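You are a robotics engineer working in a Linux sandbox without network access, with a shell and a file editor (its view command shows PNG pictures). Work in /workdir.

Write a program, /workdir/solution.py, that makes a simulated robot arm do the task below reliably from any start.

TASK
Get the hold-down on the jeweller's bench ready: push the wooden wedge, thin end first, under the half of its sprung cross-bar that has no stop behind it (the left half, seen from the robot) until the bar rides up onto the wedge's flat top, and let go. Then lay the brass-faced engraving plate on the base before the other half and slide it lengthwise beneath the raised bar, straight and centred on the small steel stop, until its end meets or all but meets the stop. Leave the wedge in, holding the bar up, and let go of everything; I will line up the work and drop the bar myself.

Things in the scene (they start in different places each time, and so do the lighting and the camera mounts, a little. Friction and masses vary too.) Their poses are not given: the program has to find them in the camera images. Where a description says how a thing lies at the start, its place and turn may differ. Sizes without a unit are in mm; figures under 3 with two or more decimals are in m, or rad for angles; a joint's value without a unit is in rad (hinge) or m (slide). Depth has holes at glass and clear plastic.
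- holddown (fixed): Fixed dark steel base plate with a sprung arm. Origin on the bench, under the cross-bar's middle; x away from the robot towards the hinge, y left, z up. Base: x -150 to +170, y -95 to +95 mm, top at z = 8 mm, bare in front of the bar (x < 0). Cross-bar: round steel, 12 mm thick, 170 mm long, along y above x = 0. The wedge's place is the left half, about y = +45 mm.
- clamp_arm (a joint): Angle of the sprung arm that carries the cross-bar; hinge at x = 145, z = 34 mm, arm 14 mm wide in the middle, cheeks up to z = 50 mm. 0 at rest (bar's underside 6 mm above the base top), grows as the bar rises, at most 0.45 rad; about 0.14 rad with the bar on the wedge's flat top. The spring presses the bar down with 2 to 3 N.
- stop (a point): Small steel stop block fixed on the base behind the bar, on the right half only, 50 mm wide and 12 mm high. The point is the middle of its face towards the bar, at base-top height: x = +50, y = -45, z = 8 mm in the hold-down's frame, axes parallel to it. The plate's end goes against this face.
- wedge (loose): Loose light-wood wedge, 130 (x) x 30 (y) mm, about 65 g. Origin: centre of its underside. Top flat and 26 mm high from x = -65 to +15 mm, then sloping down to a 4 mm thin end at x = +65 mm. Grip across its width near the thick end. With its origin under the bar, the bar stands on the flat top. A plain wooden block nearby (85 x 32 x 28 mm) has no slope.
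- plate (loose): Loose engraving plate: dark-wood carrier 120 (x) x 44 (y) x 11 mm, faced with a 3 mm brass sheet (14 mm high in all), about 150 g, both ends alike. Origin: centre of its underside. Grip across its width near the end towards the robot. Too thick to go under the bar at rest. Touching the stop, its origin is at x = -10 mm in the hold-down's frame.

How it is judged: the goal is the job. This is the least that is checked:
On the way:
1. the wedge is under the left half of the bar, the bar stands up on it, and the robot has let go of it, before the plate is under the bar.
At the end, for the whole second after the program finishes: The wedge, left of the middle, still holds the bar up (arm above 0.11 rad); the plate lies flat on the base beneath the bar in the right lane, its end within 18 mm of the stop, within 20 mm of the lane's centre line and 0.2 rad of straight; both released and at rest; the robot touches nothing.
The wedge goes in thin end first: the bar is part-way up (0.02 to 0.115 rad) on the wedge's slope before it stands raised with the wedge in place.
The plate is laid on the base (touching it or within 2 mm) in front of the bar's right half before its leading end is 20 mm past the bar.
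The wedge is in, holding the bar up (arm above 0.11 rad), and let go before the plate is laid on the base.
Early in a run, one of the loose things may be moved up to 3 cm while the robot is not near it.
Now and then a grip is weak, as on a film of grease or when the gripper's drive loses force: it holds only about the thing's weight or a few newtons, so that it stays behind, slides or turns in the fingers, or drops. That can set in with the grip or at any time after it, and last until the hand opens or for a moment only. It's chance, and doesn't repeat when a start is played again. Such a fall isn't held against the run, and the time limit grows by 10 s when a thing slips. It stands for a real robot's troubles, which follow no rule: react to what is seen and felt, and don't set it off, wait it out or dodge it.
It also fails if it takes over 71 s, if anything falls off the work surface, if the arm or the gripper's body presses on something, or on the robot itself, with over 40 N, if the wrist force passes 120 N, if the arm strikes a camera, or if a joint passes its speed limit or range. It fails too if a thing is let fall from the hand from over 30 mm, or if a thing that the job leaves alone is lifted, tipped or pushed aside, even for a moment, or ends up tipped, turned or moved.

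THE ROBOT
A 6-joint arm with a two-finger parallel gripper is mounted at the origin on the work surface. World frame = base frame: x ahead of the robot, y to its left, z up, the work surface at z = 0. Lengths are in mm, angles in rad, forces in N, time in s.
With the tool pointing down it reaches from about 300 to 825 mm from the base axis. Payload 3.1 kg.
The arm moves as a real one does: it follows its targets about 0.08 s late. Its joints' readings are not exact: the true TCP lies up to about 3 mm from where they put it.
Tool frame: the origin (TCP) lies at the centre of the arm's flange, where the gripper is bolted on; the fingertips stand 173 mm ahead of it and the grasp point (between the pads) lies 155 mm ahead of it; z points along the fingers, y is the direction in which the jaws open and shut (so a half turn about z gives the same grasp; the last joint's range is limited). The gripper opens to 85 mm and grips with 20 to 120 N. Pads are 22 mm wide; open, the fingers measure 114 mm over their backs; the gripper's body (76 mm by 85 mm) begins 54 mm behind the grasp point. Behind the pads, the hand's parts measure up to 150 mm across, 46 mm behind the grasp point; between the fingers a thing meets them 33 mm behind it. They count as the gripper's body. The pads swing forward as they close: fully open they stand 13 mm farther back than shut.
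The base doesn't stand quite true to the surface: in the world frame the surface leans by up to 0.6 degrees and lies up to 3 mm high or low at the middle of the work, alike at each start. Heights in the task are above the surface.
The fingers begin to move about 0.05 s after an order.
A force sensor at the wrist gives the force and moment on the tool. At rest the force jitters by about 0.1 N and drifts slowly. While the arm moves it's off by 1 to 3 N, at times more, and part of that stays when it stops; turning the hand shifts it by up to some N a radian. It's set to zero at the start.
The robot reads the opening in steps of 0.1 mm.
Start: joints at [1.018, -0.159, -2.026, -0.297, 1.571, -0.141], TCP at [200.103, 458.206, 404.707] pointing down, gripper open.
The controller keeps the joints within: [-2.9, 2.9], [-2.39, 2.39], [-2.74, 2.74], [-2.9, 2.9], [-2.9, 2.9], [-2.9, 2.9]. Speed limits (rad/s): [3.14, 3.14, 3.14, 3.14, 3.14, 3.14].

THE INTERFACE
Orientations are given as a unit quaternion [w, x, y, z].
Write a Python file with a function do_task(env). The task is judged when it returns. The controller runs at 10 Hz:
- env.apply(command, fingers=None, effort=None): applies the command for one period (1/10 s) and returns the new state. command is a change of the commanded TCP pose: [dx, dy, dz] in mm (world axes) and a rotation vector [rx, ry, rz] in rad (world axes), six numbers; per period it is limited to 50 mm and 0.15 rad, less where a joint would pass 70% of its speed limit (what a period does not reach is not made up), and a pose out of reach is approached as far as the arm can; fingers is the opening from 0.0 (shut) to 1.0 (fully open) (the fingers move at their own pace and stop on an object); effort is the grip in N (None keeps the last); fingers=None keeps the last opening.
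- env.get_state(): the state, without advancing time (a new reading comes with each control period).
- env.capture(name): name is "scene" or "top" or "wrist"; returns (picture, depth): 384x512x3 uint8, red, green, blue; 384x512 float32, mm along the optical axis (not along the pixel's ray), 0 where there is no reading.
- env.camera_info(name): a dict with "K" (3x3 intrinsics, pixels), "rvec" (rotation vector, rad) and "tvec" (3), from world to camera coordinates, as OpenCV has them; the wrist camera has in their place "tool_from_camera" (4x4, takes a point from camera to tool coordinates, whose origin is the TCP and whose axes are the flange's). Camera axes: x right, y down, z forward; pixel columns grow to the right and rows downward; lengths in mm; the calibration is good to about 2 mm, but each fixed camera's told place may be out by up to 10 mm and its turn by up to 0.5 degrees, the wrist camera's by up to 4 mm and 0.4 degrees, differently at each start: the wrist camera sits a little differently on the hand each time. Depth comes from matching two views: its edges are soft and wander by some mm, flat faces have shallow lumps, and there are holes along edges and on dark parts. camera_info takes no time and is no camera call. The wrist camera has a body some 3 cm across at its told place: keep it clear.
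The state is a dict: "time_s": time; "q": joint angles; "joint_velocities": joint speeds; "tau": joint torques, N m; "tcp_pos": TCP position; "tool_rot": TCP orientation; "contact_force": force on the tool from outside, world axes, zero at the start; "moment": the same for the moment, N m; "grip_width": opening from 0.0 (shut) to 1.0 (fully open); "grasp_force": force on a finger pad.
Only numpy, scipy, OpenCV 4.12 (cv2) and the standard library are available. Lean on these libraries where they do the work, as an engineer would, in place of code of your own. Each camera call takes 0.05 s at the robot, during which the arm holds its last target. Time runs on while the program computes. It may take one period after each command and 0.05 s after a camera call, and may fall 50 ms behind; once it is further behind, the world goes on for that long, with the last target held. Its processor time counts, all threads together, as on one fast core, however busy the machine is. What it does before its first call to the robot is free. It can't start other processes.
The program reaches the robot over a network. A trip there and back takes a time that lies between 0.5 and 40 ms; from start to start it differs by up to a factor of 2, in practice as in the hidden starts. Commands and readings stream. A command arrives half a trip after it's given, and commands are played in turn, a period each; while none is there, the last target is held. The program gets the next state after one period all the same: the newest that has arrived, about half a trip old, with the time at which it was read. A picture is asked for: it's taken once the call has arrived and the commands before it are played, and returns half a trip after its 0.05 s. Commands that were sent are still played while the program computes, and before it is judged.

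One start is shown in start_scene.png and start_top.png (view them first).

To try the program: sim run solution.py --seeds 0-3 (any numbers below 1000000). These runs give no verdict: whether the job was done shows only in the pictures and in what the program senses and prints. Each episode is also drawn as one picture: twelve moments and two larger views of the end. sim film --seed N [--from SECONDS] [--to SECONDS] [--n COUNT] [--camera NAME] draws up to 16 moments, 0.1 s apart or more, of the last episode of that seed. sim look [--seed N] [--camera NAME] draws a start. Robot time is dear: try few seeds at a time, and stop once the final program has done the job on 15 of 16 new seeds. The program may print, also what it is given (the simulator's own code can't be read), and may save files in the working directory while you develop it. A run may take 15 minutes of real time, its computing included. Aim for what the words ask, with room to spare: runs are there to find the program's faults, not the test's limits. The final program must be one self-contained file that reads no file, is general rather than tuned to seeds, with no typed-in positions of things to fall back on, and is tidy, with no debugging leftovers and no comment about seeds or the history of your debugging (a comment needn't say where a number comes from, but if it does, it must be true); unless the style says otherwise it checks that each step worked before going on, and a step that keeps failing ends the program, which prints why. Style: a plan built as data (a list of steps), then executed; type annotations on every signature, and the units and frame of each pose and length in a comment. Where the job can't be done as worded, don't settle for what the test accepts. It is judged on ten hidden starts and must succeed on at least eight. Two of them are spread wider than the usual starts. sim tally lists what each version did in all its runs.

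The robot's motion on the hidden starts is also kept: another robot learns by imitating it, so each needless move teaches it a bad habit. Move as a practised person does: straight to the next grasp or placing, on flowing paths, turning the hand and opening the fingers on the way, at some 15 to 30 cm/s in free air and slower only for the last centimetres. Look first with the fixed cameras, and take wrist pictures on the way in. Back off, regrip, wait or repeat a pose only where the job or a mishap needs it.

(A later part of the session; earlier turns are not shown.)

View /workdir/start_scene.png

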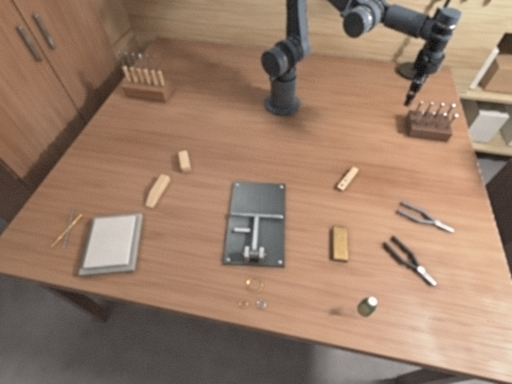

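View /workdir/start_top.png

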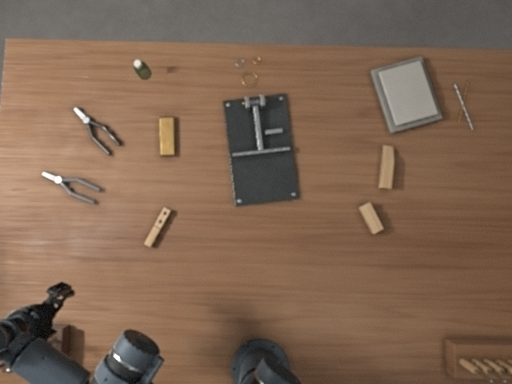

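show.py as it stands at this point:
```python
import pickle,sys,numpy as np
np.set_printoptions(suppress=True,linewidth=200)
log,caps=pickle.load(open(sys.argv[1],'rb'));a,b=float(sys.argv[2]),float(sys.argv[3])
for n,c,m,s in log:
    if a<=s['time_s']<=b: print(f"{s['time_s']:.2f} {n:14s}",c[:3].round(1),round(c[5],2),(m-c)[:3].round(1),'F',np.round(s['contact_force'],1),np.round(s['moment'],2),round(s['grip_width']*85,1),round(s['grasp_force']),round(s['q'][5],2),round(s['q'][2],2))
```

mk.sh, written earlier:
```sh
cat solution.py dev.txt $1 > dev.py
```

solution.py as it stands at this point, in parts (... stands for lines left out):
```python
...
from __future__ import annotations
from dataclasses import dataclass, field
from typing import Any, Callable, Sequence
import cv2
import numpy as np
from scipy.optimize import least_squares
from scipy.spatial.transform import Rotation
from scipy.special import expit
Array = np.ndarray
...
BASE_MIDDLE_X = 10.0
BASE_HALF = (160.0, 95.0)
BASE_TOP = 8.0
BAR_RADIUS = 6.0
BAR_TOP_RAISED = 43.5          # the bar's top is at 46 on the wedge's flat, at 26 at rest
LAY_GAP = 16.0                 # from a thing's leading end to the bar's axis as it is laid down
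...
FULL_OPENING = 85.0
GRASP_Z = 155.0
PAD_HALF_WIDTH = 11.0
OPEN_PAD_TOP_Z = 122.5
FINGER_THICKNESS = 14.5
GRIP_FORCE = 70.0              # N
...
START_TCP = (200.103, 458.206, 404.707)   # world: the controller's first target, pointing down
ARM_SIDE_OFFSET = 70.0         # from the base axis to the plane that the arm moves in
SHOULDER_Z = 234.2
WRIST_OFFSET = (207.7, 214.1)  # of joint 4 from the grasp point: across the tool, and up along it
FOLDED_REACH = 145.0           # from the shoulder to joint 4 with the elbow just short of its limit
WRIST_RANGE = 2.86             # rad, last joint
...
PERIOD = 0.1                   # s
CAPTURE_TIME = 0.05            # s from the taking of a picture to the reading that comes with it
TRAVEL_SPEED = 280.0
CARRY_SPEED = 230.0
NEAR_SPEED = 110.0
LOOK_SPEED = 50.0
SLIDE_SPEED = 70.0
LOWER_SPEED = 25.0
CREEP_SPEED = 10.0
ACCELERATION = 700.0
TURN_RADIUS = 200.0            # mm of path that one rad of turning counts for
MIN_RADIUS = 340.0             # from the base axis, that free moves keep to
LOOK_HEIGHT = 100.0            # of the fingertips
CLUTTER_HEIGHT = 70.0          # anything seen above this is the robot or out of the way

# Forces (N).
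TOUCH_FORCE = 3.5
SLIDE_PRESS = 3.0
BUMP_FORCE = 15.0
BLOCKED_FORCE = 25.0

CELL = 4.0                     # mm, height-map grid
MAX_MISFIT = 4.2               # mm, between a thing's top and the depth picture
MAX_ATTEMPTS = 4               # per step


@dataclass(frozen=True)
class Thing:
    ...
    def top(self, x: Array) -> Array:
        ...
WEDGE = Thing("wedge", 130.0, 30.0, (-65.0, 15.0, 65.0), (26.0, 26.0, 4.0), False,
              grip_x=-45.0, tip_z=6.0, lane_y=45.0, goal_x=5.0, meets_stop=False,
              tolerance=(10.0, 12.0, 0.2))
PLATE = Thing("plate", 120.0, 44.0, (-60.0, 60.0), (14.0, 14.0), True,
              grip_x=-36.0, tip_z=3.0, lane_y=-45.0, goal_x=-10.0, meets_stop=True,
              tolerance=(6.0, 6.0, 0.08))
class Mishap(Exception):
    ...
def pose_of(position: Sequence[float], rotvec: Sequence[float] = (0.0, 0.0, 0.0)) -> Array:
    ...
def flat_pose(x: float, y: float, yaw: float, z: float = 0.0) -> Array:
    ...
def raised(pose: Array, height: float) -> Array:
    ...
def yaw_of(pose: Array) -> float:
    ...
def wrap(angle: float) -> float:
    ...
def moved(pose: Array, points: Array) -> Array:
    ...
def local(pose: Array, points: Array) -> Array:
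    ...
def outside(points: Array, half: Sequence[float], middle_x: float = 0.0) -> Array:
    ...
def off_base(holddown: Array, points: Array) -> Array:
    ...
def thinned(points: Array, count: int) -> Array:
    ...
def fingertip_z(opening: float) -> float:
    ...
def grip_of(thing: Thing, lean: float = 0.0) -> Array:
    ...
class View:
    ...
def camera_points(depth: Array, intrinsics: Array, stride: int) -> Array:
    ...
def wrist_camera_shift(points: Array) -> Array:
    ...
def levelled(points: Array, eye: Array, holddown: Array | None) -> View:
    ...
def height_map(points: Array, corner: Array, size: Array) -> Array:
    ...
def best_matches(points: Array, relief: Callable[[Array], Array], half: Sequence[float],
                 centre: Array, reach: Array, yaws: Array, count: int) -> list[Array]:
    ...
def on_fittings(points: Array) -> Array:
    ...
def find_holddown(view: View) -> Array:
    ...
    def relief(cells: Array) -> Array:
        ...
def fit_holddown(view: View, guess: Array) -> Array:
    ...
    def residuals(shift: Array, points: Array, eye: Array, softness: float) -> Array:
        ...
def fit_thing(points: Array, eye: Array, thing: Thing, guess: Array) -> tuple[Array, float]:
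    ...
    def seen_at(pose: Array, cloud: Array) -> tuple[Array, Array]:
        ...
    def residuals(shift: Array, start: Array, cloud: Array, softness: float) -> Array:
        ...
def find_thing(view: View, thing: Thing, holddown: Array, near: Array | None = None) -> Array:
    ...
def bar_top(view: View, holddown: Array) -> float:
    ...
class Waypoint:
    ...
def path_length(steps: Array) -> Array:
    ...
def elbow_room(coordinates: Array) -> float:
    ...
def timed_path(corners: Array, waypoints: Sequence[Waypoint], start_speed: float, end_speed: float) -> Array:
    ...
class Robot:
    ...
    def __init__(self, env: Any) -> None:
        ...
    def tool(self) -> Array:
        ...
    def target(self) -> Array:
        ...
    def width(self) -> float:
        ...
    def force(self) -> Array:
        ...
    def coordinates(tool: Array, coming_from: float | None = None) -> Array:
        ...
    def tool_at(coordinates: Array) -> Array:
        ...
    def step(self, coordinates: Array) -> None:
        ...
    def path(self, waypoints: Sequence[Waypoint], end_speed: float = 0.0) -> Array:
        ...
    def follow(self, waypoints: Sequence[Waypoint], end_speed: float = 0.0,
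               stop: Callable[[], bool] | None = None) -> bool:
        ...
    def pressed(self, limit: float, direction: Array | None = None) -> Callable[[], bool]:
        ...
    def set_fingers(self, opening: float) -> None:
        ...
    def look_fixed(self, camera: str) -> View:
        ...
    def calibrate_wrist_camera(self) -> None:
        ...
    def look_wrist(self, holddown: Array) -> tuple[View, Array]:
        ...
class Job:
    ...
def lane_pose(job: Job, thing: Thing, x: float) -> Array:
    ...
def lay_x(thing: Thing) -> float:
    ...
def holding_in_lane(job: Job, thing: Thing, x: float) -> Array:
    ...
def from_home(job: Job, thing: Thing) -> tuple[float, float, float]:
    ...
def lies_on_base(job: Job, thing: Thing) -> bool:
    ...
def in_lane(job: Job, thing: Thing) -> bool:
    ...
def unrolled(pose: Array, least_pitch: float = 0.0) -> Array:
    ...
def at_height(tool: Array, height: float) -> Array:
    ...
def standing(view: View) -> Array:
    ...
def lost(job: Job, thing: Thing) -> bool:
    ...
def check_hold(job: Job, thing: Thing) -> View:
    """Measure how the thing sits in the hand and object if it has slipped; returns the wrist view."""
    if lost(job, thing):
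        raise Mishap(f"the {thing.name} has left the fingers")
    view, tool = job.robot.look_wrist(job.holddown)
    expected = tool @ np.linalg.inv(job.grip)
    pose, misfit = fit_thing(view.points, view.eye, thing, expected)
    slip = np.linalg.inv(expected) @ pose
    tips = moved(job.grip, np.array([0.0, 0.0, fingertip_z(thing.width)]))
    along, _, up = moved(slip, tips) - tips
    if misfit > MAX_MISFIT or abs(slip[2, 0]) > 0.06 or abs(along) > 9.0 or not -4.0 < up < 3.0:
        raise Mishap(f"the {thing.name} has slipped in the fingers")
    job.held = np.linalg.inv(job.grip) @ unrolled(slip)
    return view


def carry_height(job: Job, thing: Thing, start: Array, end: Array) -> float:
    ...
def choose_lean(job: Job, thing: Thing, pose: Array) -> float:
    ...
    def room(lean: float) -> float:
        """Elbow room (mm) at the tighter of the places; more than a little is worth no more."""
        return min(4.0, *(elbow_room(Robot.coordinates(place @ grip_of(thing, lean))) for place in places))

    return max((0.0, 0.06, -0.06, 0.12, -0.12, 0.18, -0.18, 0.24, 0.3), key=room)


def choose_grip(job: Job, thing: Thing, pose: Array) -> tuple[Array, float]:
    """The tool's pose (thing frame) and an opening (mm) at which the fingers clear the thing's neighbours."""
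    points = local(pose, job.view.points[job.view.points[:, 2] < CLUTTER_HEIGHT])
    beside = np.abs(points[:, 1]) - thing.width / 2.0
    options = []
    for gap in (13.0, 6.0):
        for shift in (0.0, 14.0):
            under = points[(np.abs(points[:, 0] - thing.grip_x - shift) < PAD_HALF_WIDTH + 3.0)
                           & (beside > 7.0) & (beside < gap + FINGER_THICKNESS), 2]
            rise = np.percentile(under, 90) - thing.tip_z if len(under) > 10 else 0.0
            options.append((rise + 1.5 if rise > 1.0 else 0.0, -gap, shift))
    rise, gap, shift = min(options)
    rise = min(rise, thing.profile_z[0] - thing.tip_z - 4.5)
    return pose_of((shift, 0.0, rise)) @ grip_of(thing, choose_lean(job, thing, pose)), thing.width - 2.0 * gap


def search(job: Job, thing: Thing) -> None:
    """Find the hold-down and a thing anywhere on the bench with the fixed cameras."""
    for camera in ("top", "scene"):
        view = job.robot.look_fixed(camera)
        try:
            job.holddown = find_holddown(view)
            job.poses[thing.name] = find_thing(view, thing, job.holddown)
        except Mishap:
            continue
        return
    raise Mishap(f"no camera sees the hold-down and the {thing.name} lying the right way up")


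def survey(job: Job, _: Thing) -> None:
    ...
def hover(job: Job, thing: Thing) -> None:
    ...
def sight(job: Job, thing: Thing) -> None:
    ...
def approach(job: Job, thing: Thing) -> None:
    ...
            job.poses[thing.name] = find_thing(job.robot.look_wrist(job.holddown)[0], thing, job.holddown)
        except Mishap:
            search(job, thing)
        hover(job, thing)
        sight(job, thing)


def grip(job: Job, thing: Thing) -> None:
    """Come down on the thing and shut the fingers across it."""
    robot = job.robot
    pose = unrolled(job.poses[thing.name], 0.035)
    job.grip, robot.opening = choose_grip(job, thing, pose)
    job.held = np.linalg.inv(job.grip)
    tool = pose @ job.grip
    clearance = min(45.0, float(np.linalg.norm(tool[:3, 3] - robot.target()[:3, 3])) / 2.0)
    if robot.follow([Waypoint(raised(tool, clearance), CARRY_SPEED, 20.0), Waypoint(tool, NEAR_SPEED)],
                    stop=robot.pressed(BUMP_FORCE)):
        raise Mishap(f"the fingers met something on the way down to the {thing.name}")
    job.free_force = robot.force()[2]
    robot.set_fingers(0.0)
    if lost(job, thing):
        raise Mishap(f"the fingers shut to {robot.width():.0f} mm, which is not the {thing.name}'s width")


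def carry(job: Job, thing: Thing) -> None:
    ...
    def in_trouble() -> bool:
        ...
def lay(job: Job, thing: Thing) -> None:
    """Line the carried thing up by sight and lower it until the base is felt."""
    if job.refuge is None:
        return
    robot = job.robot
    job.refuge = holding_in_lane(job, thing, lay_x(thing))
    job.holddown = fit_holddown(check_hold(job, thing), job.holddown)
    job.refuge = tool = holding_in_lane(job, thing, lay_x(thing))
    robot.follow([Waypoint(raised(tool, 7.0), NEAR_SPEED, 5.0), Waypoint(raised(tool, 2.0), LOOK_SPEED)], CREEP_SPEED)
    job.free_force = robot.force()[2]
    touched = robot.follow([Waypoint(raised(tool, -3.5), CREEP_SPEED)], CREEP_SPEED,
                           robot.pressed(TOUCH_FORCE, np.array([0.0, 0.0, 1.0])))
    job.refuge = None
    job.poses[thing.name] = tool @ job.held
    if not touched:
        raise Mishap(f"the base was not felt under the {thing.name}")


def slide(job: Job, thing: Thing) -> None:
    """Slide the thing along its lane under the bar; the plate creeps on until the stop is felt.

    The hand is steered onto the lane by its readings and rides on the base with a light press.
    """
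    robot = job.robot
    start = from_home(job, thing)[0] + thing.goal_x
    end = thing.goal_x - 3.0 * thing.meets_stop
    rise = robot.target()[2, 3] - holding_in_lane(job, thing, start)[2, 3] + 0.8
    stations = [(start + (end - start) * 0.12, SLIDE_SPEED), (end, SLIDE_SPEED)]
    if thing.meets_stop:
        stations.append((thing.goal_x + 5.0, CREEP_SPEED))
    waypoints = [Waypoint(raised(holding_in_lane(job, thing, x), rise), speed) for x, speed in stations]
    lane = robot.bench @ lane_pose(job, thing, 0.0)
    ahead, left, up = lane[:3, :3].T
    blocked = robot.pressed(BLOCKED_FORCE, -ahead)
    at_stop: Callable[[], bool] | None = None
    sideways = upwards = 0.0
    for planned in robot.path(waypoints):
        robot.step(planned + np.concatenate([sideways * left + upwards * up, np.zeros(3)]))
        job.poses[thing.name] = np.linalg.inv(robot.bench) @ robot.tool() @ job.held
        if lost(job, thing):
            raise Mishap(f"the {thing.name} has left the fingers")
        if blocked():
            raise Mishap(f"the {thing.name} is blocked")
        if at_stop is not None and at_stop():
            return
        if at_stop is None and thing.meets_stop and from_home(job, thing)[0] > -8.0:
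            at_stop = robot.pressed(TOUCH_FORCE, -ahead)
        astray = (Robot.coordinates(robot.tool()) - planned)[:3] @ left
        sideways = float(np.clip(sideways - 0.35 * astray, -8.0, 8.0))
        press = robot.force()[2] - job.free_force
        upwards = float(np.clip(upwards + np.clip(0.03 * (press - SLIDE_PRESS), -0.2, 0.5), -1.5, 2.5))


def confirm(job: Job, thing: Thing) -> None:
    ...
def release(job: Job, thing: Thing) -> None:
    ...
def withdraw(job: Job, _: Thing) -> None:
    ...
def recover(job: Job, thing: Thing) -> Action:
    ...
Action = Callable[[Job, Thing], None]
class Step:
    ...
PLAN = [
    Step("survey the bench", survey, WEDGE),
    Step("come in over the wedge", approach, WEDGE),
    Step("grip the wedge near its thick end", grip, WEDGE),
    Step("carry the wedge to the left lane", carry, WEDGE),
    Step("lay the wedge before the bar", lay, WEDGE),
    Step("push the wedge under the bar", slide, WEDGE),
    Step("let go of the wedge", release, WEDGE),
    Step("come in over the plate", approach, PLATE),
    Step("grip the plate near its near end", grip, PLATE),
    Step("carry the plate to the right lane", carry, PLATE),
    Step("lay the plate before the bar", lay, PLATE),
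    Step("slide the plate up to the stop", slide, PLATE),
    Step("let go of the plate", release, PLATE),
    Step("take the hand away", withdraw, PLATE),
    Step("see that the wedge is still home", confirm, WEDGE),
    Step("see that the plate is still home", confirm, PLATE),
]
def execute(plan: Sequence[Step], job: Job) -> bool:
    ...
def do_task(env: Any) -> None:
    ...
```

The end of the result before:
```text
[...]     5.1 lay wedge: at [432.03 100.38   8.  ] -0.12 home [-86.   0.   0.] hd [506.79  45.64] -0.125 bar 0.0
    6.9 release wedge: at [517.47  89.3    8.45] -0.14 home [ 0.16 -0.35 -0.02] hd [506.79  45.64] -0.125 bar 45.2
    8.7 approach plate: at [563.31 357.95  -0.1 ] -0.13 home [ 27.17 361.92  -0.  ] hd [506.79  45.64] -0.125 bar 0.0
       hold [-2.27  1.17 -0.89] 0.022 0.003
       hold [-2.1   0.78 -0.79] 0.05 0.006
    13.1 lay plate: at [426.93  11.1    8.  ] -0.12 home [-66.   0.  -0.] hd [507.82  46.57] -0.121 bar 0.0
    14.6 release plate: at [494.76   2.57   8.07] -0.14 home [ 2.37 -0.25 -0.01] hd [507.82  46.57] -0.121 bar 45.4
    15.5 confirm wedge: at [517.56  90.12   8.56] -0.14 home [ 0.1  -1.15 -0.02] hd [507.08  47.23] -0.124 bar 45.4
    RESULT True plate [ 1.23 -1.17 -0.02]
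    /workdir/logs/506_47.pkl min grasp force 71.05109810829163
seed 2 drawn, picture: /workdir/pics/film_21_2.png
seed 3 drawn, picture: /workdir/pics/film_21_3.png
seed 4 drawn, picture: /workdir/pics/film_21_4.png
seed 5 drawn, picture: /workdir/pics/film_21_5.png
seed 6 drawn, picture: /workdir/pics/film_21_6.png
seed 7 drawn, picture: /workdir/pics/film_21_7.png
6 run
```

```bash
cd /workdir; python3 show.py logs/506_47.pkl 2.7 6.9; python3 show.py logs/506_47.pkl 9.4 10; python3 show.py logs/506_47.pkl 12.5 14.6;  python3 show.py logs/557_44.pkl 4.9 5.8
```

```text
2.71 grip wedge     [424.  259.8  28.9] -0.73 [ 1.9 -1.8  9.7] F [-0.2 -2.6  0.4] [-0.04  0.02 -0.  ] 55.9 0 1.14 -2.29
2.81 grip wedge     [423.9 259.7  20.2] -0.73 [ 1.8 -1.8  8.5] F [-1.2 -2.2 -0.7] [-0.06  0.03 -0.02] 55.9 0 1.14 -2.29
2.91 grip wedge     [423.9 259.6  17.2] -0.73 [ 1.5 -2.1  3.9] F [-1.9 -1.8 -1.1] [-0.03  0.05 -0.02] 55.9 0 1.14 -2.29
3.01 grip wedge     [423.9 259.6  17.2] -0.73 [ 1.5 -2.   1.1] F [-1.2 -2.4 -0.5] [-0.04  0.03 -0.01] 51.3 0 1.14 -2.29
3.11 grip wedge     [423.9 259.6  17.2] -0.73 [ 1.2 -1.   0.9] F [-0.8 -2.4 -0.2] [-0.06  0.04 -0.02] 36.6 0 1.14 -2.29
3.21 grip wedge     [423.9 259.6  17.2] -0.73 [ 1.1 -0.2  1.1] F [-1.2 -2.6  8.6] [-0.13  0.17 -0.02] 28.5 73 1.14 -2.29
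3.31 grip wedge     [423.9 259.6  17.2] -0.73 [ 1.1 -0.1  1.1] F [-0.4 -2.4  4.3] [-0.08 -0.01 -0.03] 28.5 72 1.14 -2.29
3.41 carry wedge    [423.9 259.7  20.3] -0.73 [ 1.1 -0.1 -2. ] F [-0.3 -2.3  4.4] [-0.06 -0.02 -0.05] 28.5 72 1.14 -2.29
3.51 carry wedge    [424.  259.8  29.5] -0.73 [ -1.4  -1.1 -10.1] F [-1.6 -2.5 -2.3] [-0.08  0.1  -0.05] 28.5 71 1.14 -2.29
3.61 carry wedge    [423.8 258.7  44.2] -0.73 [ -1.7  -0.1 -14.8] F [-1.5 -1.9 -2.3] [-0.04  0.03 -0.02] 28.5 71 1.14 -2.29
3.77 carry wedge    [422.2 251.4  54.9] -0.7 [ -1.6   6.2 -11. ] F [-1.6 -1.6 -2.9] [-0.03  0.09 -0.04] 28.5 71 1.13 -2.29
3.87 carry wedge    [418.9 237.1  59.2] -0.64 [ 0.1 15.6 -4.7] F [-0.9 -1.3  0.7] [ 0.02 -0.01 -0.02] 28.5 71 1.08 -2.31
3.97 carry wedge    [414.1 217.1  59.5] -0.56 [-0.  22.4 -1.4] F [-0.2 -2.7 -0.2] [-0.01 -0.01 -0.02] 28.5 71 0.99 -2.34
4.07 carry wedge    [409.2 196.3  59.8] -0.47 [-0.4 21.4 -2.7] F [ 0.  -1.  -3.1] [-0.07  0.05 -0.01] 28.5 71 0.87 -2.38
4.17 carry wedge    [404.3 175.5  60.1] -0.39 [-0.1 21.3 -2.7] F [-2.  -3.5 -0.4] [-0.03  0.03 -0.03] 28.5 71 0.74 -2.42
4.27 carry wedge    [399.4 154.7  60.4] -0.3 [ 0.2 21.5 -2.5] F [ 0.  -1.6 -1.9] [-0.05  0.02 -0.02] 28.5 71 0.62 -2.46
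4.37 carry wedge    [394.5 133.9  60.7] -0.22 [ 0.5 21.4 -2.4] F [ 0.9 -1.5 -0.9] [-0.04  0.02 -0.03] 28.5 71 0.49 -2.5
4.47 carry wedge    [390.3 116.4  59.3] -0.14 [ 0.5 18.9 -1. ] F [ 0.9 -1.4 -1.8] [-0.06  0.02 -0.02] 28.5 71 0.36 -2.53
4.57 carry wedge    [387.9 106.1  54. ] -0.1 [ 0.2 11.7  2.4] F [-0.6 -1.5  0.4] [-0.06  0.01 -0.01] 28.5 71 0.26 -2.56
4.67 carry wedge    [387.3 104.2  47.1] -0.09 [-0.3  3.8  5.6] F [-0.4 -1.5 -0.4] [-0.03  0.02 -0.  ] 28.5 71 0.21 -2.58
4.83 lay wedge      [388.3 105.5  40.3] -0.12 [-0.9 -0.1  5.9] F [ 0.1 -1.7  1.4] [-0.03 -0.06 -0.01] 28.5 71 0.19 -2.58
4.93 lay wedge      [389.1 106.8  32.1] -0.15 [-2.4 -1.4  5.8] F [-1.1 -2.2 -0.4] [-0.03 -0.   -0.03] 28.5 71 0.22 -2.58
5.03 lay wedge      [389.1 106.8  28.6] -0.15 [-3.3 -1.5  1.2] F [-0.8 -1.3 -1.4] [-0.01  0.05 -0.02] 28.5 71 0.24 -2.58
5.13 lay wedge      [389.1 106.8  27.6] -0.15 [-2.  -1.4 -0. ] F [-1.5 -1.9  3.1] [-0.01 -0.11 -0.02] 28.5 72 0.25 -2.58
5.23 slide wedge    [392.3 106.4  27.9] -0.15 [-3.1 -0.7 -0.3] F [-1.4 -1.6  3.5] [ 0.    0.02 -0.  ] 28.5 72 0.25 -2.58
5.33 slide wedge    [398.9 106.   28.4] -0.15 [-5.5  0.1 -0.4] F [-1.3 -2.1 -1.4] [-0.05  0.06 -0.02] 28.5 71 0.25 -2.57
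5.43 slide wedge    [405.5 105.2  28.3] -0.15 [-5.3  1.4  0.4] F [-0.3 -1.1 -0.9] [-0.    0.03 -0.02] 28.5 71 0.25 -2.55
5.53 slide wedge    [412.  104.   28.1] -0.15 [-5.5  2.2  0.1] F [-1.1 -1.2 -0.8] [-0.01  0.28 -0.  ] 28.5 71 0.24 -2.53
5.63 slide wedge    [418.6 102.7  28. ] -0.15 [-6.   3.5 -0.2] F [-3.1 -1.4 -0.1] [-0.07  0.44 -0.01] 28.5 71 0.24 -2.51
5.73 slide wedge    [425.  101.   27.9] -0.15 [-6.1  4.9 -0.1] F [-3.4 -1.1  0.8] [-0.08  0.44 -0.  ] 28.5 71 0.23 -2.49
5.83 slide wedge    [431.5  99.2  27.8] -0.15 [-6.3  6.6 -0.1] F [-4.7  1.4  1.3] [0.31 0.46 0.04] 28.5 71 0.23 -2.47
5.93 slide wedge    [437.9  97.2  27.8] -0.15 [-5.7  4.9 -0.1] F [-4.1 -1.5 -0.6] [-0.    0.42  0.01] 28.5 71 0.22 -2.45
6.03 slide wedge    [444.5  96.1  27.6] -0.15 [-5.5  2.8  0. ] F [-3.7 -1.2  1. ] [-0.01  0.46  0.  ] 28.5 71 0.22 -2.44
6.13 slide wedge    [451.1  95.9  27.6] -0.15 [-5.2  1.3  0.1] F [-4.2 -1.4  1.7] [ 0.06  0.53 -0.01] 28.5 72 0.21 -2.42
6.23 slide wedge    [457.8  95.9  27.5] -0.15 [-5.   0.4  0.2] F [-3.5 -1.2  1.3] [ 0.02  0.35 -0.03] 28.5 71 0.21 -2.39
6.33 slide wedge    [464.5  96.   27.4] -0.15 [-4.9  0.1  0.3] F [-2.6 -1.5  1.8] [ 0.05  0.28 -0.01] 28.5 72 0.21 -2.37
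6.43 slide wedge    [471.2  95.8  27.3] -0.15 [-4.7  0.1  0.4] F [-2.  -1.1  2.8] [ 0.06  0.31 -0.02] 28.5 72 0.21 -2.35
6.53 slide wedge    [474.4  95.8  27.3] -0.15 [-2.3 -0.1  0.4] F [-2.5 -1.7  3. ] [ 0.07  0.31 -0.03] 28.5 72 0.21 -2.34
6.63 release wedge  [474.4  95.8  27.3] -0.15 [-0.1 -0.2 -0.1] F [ 0.2 -1.9  0.3] [-0.04 -0.   -0.03] 33.3 0 0.21 -2.33
6.73 release wedge  [474.4  95.8  27.3] -0.15 [ 0.2 -0.5 -0.1] F [-0.1 -1.7  0.3] [-0.04 -0.01 -0.  ] 47.8 0 0.21 -2.33
6.83 release wedge  [474.4  95.8  27.3] -0.15 [ 0.1 -0.5 -0.1] F [-0.1 -1.6  0.1] [-0.04 -0.01 -0.01] 52.0 0 0.21 -2.33
9.46 grip plate     [527.8 362.9  11.3] -0.13 [ 2.3 -2.2  3.3] F [-0.6 -2.5 -1.4] [-0.07 -0.01 -0.01] 70.0 0 0.63 -1.8
9.56 grip plate     [527.8 362.9  11.3] -0.13 [ 2.4 -1.8  1.1] F [-0.4 -1.  -0.1] [-0.01  0.01 -0.03] 65.4 0 0.62 -1.8
9.66 grip plate     [527.8 362.9  11.3] -0.13 [ 2.9 -1.9  1.3] F [-0.2 -1.4  0.5] [-0.03 -0.01 -0.01] 50.9 0 0.62 -1.79
9.76 grip plate     [527.8 362.9  11.3] -0.13 [ 2.9 -0.8  1.9] F [-0.1 -1.1  8.4] [ 0.1  -0.32  0.  ] 41.7 74 0.62 -1.79
9.86 grip plate     [527.8 362.9  11.3] -0.13 [ 2.8 -0.8  2. ] F [ 1.  -1.5  3.6] [ 0.05 -0.19 -0.06] 41.7 73 0.62 -1.79
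9.96 carry plate    [527.8 362.9  14.7] -0.13 [ 2.7 -0.8 -1.4] F [ 1.  -2.   3.6] [ 0.03 -0.16 -0.04] 41.7 73 0.62 -1.79
12.57 lay plate      [393.5  16.5  29.9] -0.17 [-0.6  1.1  8.9] F [-0.1 -2.4 -1.3] [-0.02  0.05 -0.  ] 41.7 73 0.02 -2.62
12.68 lay plate      [393.6  16.5  26. ] -0.17 [-0.8  0.7  4.3] F [-0.5 -1.  -2.6] [-0.01  0.12 -0.02] 41.7 73 0.03 -2.62
12.78 lay plate      [393.6  16.5  25.1] -0.17 [-0.3  0.8  1.8] F [-0.6 -1.7 -2.1] [-0.03  0.09 -0.02] 41.7 73 0.04 -2.62
12.88 lay plate      [393.6  16.5  24.2] -0.17 [0.1 0.6 1.5] F [-0.5 -1.3 -1.6] [-0.02  0.08  0.  ] 41.7 73 0.04 -2.62
12.97 lay plate      [393.6  16.5  23.2] -0.17 [0.2 0.3 1.3] F [-0.4 -1.3 -1.3] [-0.03  0.07 -0.01] 41.7 73 0.04 -2.62
13.07 lay plate      [393.6  16.5  22.3] -0.17 [0.7 0.2 1.6] F [-1.3 -1.8  4.2] [0.08 0.29 0.01] 41.7 73 0.04 -2.61
13.18 slide plate    [397.1  16.   22.7] -0.17 [-1.9  0.7  1.1] F [-5.2 -1.3 17.3] [ 0.12  0.95 -0.01] 41.7 75 0.04 -2.61
13.28 slide plate    [403.9  15.   23.5] -0.17 [-5.2  1.4  0.3] F [-2.  -1.4  5.9] [ 0.06  0.48 -0.02] 41.7 73 0.04 -2.6
13.38 slide plate    [410.8  14.   23.6] -0.17 [-6.1  1.7  0.3] F [-1.9 -2.5  4.3] [ 0.07  0.37 -0.  ] 41.7 73 0.04 -2.58
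13.47 slide plate    [417.6  13.   23.7] -0.17 [-5.9  1.5  0.3] F [-1.4 -1.6  4.5] [ 0.03  0.37 -0.02] 41.7 73 0.04 -2.56
13.57 slide plate    [424.5  12.1  23.7] -0.17 [-5.6  1.2  0.2] F [-1.6 -1.7  4.5] [ 0.05  0.36 -0.02] 41.7 73 0.04 -2.54
13.68 slide plate    [431.4  11.3  23.8] -0.17 [-5.5  1.1  0.2] F [-1.8 -2.2  4.5] [ 0.05  0.36 -0.02] 41.7 73 0.04 -2.52
13.78 slide plate    [438.3  10.5  23.8] -0.17 [-5.5  1.   0.1] F [-1.6 -1.7  5. ] [ 0.06  0.35 -0.02] 41.7 73 0.04 -2.5
13.88 slide plate    [445.2   9.7  23.9] -0.17 [-5.5  0.8  0.1] F [-2.3 -1.   4.4] [ 0.06  0.37 -0.02] 41.7 73 0.04 -2.48
13.97 slide plate    [452.1   9.   23.9] -0.17 [-5.5  0.6  0.1] F [-1.6 -1.3  4.5] [ 0.04  0.35 -0.02] 41.7 73 0.04 -2.45
14.07 slide plate    [456.9   8.6  24. ] -0.17 [-4.   0.2  0. ] F [-2.  -1.7  4.6] [ 0.03  0.33 -0.01] 41.7 73 0.04 -2.43
14.18 slide plate    [458.    8.6  24.1] -0.17 [-1.2 -0.4 -0.1] F [-1.6 -1.8  4.4] [ 0.04  0.31 -0.01] 41.7 73 0.04 -2.42
14.28 slide plate    [459.    8.7  24.2] -0.17 [-2.  -0.5 -0.3] F [-21.8  -3.   24.1] [ 0.06  3.97 -0.11] 41.7 75 0.04 -2.42
14.38 release plate  [459.    8.7  24.2] -0.17 [-1.8 -0.3 -1.3] F [ 0.6 -1.6 -1.7] [-0.03  0.   -0.02] 46.4 0 0.04 -2.42
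14.47 release plate  [459.    8.7  24.2] -0.17 [-0.7 -0.8 -0.7] F [-0.4 -2.  -0.2] [-0.06  0.01 -0.02] 60.9 0 0.04 -2.42
14.57 release plate  [459.    8.7  24.2] -0.17 [-0.5 -0.9 -0.6] F [-0.4 -1.7 -0.2] [-0.05 -0.   -0.02] 66.0 0 0.04 -2.42
4.92 grip wedge     [ 474.  -353.2   25.7] -3.62 [-0.7 -2.9  8.5] F [ 2.6 -0.1  0. ] [ 0.02 -0.09  0.  ] 55.9 0 2.86 -1.98
5.03 grip wedge     [ 474.  -353.2   22.8] -3.62 [-0.8 -1.5  3.2] F [ 2.5  0.1 -1.1] [ 0.01 -0.06 -0.01] 55.9 0 2.86 -1.99
5.12 grip wedge     [ 474.  -353.2   22.8] -3.62 [-0.4 -0.9  0.6] F [ 2.7 -0.2 -0.7] [ 0.   -0.07 -0.01] 51.3 0 2.86 -1.99
5.22 grip wedge     [ 474.  -353.2   22.8] -3.62 [ 0.1 -0.7  0.7] F [2.1 0.6 3. ] [ 0.11 -0.03 -0.06] 36.6 6 2.86 -1.99
5.33 grip wedge     [ 474.  -353.2   22.8] -3.62 [ 0.5 -0.8  1.1] F [ 2.4 -0.6  3.5] [-0.01 -0.01  0.01] 34.0 58 2.86 -1.99
5.42 grip wedge     [ 474.  -353.2   22.8] -3.62 [ 0.5 -0.8  1.1] F [ 2.3 -0.6  3.3] [ 0.   -0.01 -0.02] 34.0 58 2.86 -1.99
5.53 carry wedge    [ 474.  -353.2   26.3] -3.62 [ 0.5 -0.8 -2.4] F [ 2.5 -0.8  3.3] [-0.02 -0.03 -0.  ] 34.0 58 2.86 -1.99
5.62 carry wedge    [ 474.1 -353.1   36.6] -3.62 [ -1.3   0.9 -11.9] F [ 2.3 -0.  -2.6] [ 0.01 -0.05 -0.01] 34.0 57 2.86 -1.99
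5.72 carry wedge    [ 474.  -351.5   52. ] -3.61 [ -1.5  -0.1 -16.4] F [ 3.1 -1.3 -0.3] [-0.04 -0.08 -0.01] 34.0 57 2.86 -1.99
```

```bash
cd /workdir; cat > ed.py <<'E'
s=open('/workdir/solution.py').read()
def rep(a,b):
    global s
    assert s.count(a)==1,(a,s.count(a)); s=s.replace(a,b)
def between(a,b,new):
    global s
    i=s.index(a);j=s.index(b,i);s=s[:i]+new+s[j:]
def save(): open('/workdir/solution.py','w').write(s)
E
python3 - <<'E'
from ed import *
rep("CREEP_SPEED = 10.0","CREEP_SPEED = 8.0")
rep("thing.goal_x - 3.0 * thing.meets_stop","thing.goal_x - 4.5 * thing.meets_stop")
rep("from_home(job, thing)[0] > -8.0","from_home(job, thing)[0] > -9.0")
rep("Waypoint(raised(tool, 2.0), LOOK_SPEED)","Waypoint(raised(tool, 1.8), LOOK_SPEED)")
rep("CELL = 4.0 ","PIVOT_X = 18.0                 # mm, thing frame: about where it turns when pushed sideways at its grip\nCELL = 4.0 ")
between("def choose_grip","def search",'''def choose_grip(job: Job, thing: Thing, pose: Array, swing: float) -> tuple[Array, float]:
    """The tool's pose (thing frame) and an opening (mm) at which the fingers clear the thing's neighbours.

    pose (bench frame) is where the thing will lie once the fingers have swung it sideways by swing (mm).
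    """
    points = job.view.points[job.view.points[:, 2] < CLUTTER_HEIGHT]
    own = outside(local(job.poses[thing.name], points), (thing.length / 2.0, thing.width / 2.0)) < 7.0
    points = local(pose, points[~own])
    options = []
    for gap in (13.0, 6.0):
        opening = min(thing.width + 2.0 * (gap + swing), FULL_OPENING)
        for shift in (0.0, 14.0):
            fingers = (PAD_HALF_WIDTH + 3.0, opening / 2.0 + FINGER_THICKNESS)
            under = points[outside(points, fingers, thing.grip_x + shift) < 0.0, 2]
            rise = np.percentile(under, 93) - thing.tip_z if len(under) > 10 else 0.0
            options.append((rise + 1.5 if rise > 1.0 else 0.0, -opening, shift))
    rise, opening, shift = min(options)
    rise = min(rise, thing.profile_z[0] - thing.tip_z - 4.5)
    return pose_of((shift, 0.0, rise)) @ grip_of(thing, choose_lean(job, thing, pose)), -opening


''')
between("def grip(","    job.held = np.linalg.inv(job.grip)\n",'''def grip(job: Job, thing: Thing) -> None:
    """Come down on the thing and shut the fingers across it.

    Where the last joint cannot turn far enough, the hand comes down off centre, so that one
    finger swings the thing into line as it shuts.
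    """
    robot = job.robot
    pose = unrolled(job.poses[thing.name], 0.035)
    short = wrap(Robot.coordinates(pose @ grip_of(thing), robot.commanded[5])[5] - yaw_of(pose))
    pose = pose @ flat_pose(PIVOT_X, 0.0, short) @ flat_pose(-PIVOT_X, 0.0, 0.0)
    job.grip, robot.opening = choose_grip(job, thing, pose, abs(short) * (PIVOT_X - thing.grip_x))
''')
save()
E
sh mk.sh; sim run dev.py --seeds 4-4;  sim run dev.py --seeds 8-13 | grep -v "hold \[\|survey\|lay \|confirm"
```

```text
seed 4: ran (25.59 s, 0.27 s of it while the program computed)
  peaks (forces smoothed over 0.04 s; joint_speed as a share of its limit): {'wrist_N': 23.71, 'joint_speed': 0.37}
  printed:
    0.0 survey wedge: at [ 440.04 -336.1     0.91] 2.38 home [ -52.45 -441.87    2.54] hd [552.13  47.56] -0.165 bar 
    4.2 approach wedge: at [ 441.25 -321.9     0.54] 2.37 home [ -53.6  -427.66    2.53] hd [552.13  47.56] -0.165 bar 0.0
       hold [ 3.46 -2.48  0.11] -0.018 -0.001
       hold [ 3.37 -2.3   0.19] -0.021 -0.0
    10.0 lay wedge: at [484.5  102.68   8.  ] -0.18 home [-86.   0.   0.] hd [555.89  43.61] -0.184 bar 0.0
    11.8 release wedge: at [568.74  86.45   8.43] -0.19 home [-0.21 -0.53 -0.01] hd [555.89  43.61] -0.184 bar 45.3
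    13.5 approach plate: at [418.69 317.92  -0.05] 0.02 home [-175.11  289.55    0.2 ] hd [555.89  43.61] -0.184 bar 0.0
    15.1 s: could not carry the plate to the right lane: the plate has slipped in the fingers
    17.3 approach plate: at [419.5  299.71  -0.04] 0.14 home [-170.98  271.8     0.32] hd [555.89  43.61] -0.184 bar 0.0
       hold [-0.95  0.93 -1.04] 0.029 0.002
       hold [-0.74  0.68 -1.04] 0.027 0.003
    21.5 lay plate: at [473.89  13.59   8.  ] -0.18 home [-66.   0.   0.] hd [556.69  44.32] -0.179 bar 0.0
    23.3 release plate: at [541.41   1.7    8.  ] -0.18 home [ 2.56  0.34 -0.  ] hd [556.69  44.32] -0.179 bar 45.4
    24.2 confirm wedge: at [569.7   87.35   8.53] -0.2 home [ 0.49 -1.16 -0.02] hd [556.43  45.21] -0.181 bar 45.4
    RESULT True plate [ 1.   -0.76 -0.  ]
    /workdir/logs/556_44.pkl min grasp force 0.0
seed 4 drawn, picture: /workdir/pics/film_22_4.png
1 run
seed 8: ran (20.8 s, 0.28 s of it while the program computed)
  peaks (forces smoothed over 0.04 s; joint_speed as a share of its limit): {'wrist_N': 19.25, 'joint_speed': 0.42}
  printed:
    3.5 approach wedge: at [553.26 230.85   0.37] -2.65 home [ 12.16 152.94  -2.77] hd [558.33  32.23] 0.112 bar 25.2
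    10.3 release wedge: at [554.15  78.73   8.3 ] 0.09 home [-1.87 -0.67 -0.  ] hd [555.06  34.3 ] 0.091 bar 45.2
    12.2 approach plate: at [481.03 393.76  -0.06] -0.41 home [-31.04 409.69  -0.5 ] hd [555.06  34.3 ] 0.091 bar 0.0
    18.5 release plate: at [553.22  -9.82   7.98] 0.1 home [2.16 0.34 0.  ] hd [556.68  35.39] 0.097 bar 45.3
    RESULT True plate [ 0.65 -1.27  0.01]
    /workdir/logs/556_36.pkl min grasp force 72.26394575089216
seed 9: ran (19.81 s, 0.28 s of it while the program computed)
  peaks (forces smoothed over 0.04 s; joint_speed as a share of its limit): {'wrist_N': 19.19, 'joint_speed': 0.31}
  printed:
    3.3 approach wedge: at [ 522.31 -141.11    0.66] -1.86 home [ -55.54 -227.93   -1.97] hd [552.92  46.19] 0.108 bar 8.8
    9.4 release wedge: at [540.08  83.76   8.58] 0.08 home [-1.64  0.63 -0.01] hd [540.88  38.02] 0.091 bar 45.3
    11.7 approach plate: at [ 337.15 -317.23   -0.02] -0.39 home [-225.22 -290.23   -0.48] hd [540.88  38.02] 0.091 bar 0.0
    17.5 release plate: at [538.17  -5.77   8.01] 0.09 home [ 1.68  0.34 -0.  ] hd [542.17  39.48] 0.096 bar 45.5
    RESULT True plate [ 0.84 -0.92  0.  ]
    /workdir/logs/541_40.pkl min grasp force 71.09482012689114
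seed 10: ran (19.08 s, 0.36 s of it while the program computed)
  peaks (forces smoothed over 0.04 s; joint_speed as a share of its limit): {'wrist_N': 17.3, 'joint_speed': 0.45}
  printed:
    3.1 approach wedge: at [578.69 204.96   0.35] -2.1 home [ -3.44 202.73  -1.96] hd [541.54 -39.97] -0.144 bar 0.0
    9.2 release wedge: at [550.72   1.46   8.3 ] -0.17 home [-1.17 -0.07 -0.01] hd [539.89 -42.31] -0.157 bar 45.3
    11.0 approach plate: at [343.51 246.5    0.04] -0.01 home [-229.23  299.45    0.15] hd [539.89 -42.31] -0.157 bar 0.0
    16.8 release plate: at [526.44 -84.63   8.01] -0.17 home [ 1.8   0.64 -0.02] hd [541.37 -42.07] -0.155 bar 45.5
    RESULT True plate [ 1.23 -0.51 -0.01]
    /workdir/logs/540_-40.pkl min grasp force 70.93945741653442
seed 11: ran (18.89 s, 0.34 s of it while the program computed)
  peaks (forces smoothed over 0.04 s; joint_speed as a share of its limit): {'wrist_N': 20.72, 'joint_speed': 0.34}
  printed:
    2.7 approach wedge: at [592.09 147.61   0.47] 2.07 home [ 89.8  197.54   2.25] hd [455.43 -74.05] -0.18 bar 25.0
    8.9 release wedge: at [476.42 -33.46   8.52] -0.22 home [ 0.33 -0.43 -0.01] hd [462.1  -76.01] -0.206 bar 45.1
    10.9 approach plate: at [ 411.97 -364.39    0.  ] -0.02 home [  19.8  -247.55    0.19] hd [462.1  -76.01] -0.206 bar 8.5
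    16.7 release plate: at [ 447.04 -116.6     7.95] -0.19 home [2.21 0.52 0.01] hd [463.56 -74.57] -0.201 bar 45.3
    RESULT True plate [ 1.57 -0.18  0.01]
    /workdir/logs/462_-74.pkl min grasp force 71.16579316556454
seed 12: ran (19.51 s, 0.29 s of it while the program computed)
  peaks (forces smoothed over 0.04 s; joint_speed as a share of its limit): {'wrist_N': 20.06, 'joint_speed': 0.29}
  printed:
    3.6 approach wedge: at [ 691.04 -187.36    0.54] -2.1 home [ 211.94 -363.89   -1.97] hd [518.28 157.47] -0.133 bar 0.0
    10.1 release wedge: at [523.78 190.61   8.34] -0.16 home [-3.63 -1.09 -0.01] hd [515.77 147.41] -0.152 bar 45.2
    11.8 approach plate: at [325.43 332.19  -0.06] -0.15 home [-206.15  198.79   -0.  ] hd [515.77 147.41] -0.152 bar 0.0
    17.2 release plate: at [502.58 105.16   7.89] -0.14 home [1.11 0.28 0.  ] hd [517.77 148.16] -0.143 bar 45.4
    RESULT True plate [ 1.28 -1.02  0.  ]
    /workdir/logs/517_149.pkl min grasp force 71.23120799660683
seed 13: ran (21.22 s, 0.28 s of it while the program computed)
  peaks (forces smoothed over 0.04 s; joint_speed as a share of its limit): {'wrist_N': 25.33, 'joint_speed': 0.26}
  printed:
    3.5 approach wedge: at [ 482.13 -250.12    0.45] -0.04 home [-110.15 -390.24    0.05] hd [618.54  83.99] -0.092 bar 0.0
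    9.6 release wedge: at [614.13 120.63   8.46] -0.12 home [-4.78  1.03 -0.  ] hd [608.71  74.92] -0.113 bar 45.2
    12.2 approach plate: at [ 598.01 -427.78   -0.16] -0.04 home [  56.17 -455.69    0.07] hd [608.71  74.92] -0.113 bar 0.0
    18.9 release plate: at [597.12  30.16   7.97] -0.11 home [ 2.06 -2.02 -0.  ] hd [610.15  76.03] -0.11 bar 45.4
    RESULT True plate [ 0.8 -3.2 -0. ]
    /workdir/logs/610_76.pkl min grasp force 71.08627751469612
seed 8 drawn, picture: /workdir/pics/film_28_8.png
seed 9 drawn, picture: /workdir/pics/film_28_9.png
seed 10 drawn, picture: /workdir/pics/film_28_10.png
seed 11 drawn, picture: /workdir/pics/film_28_11.png
seed 12 drawn, picture: /workdir/pics/film_28_12.png
seed 13 drawn, picture: /workdir/pics/film_28_13.png
6 run
```

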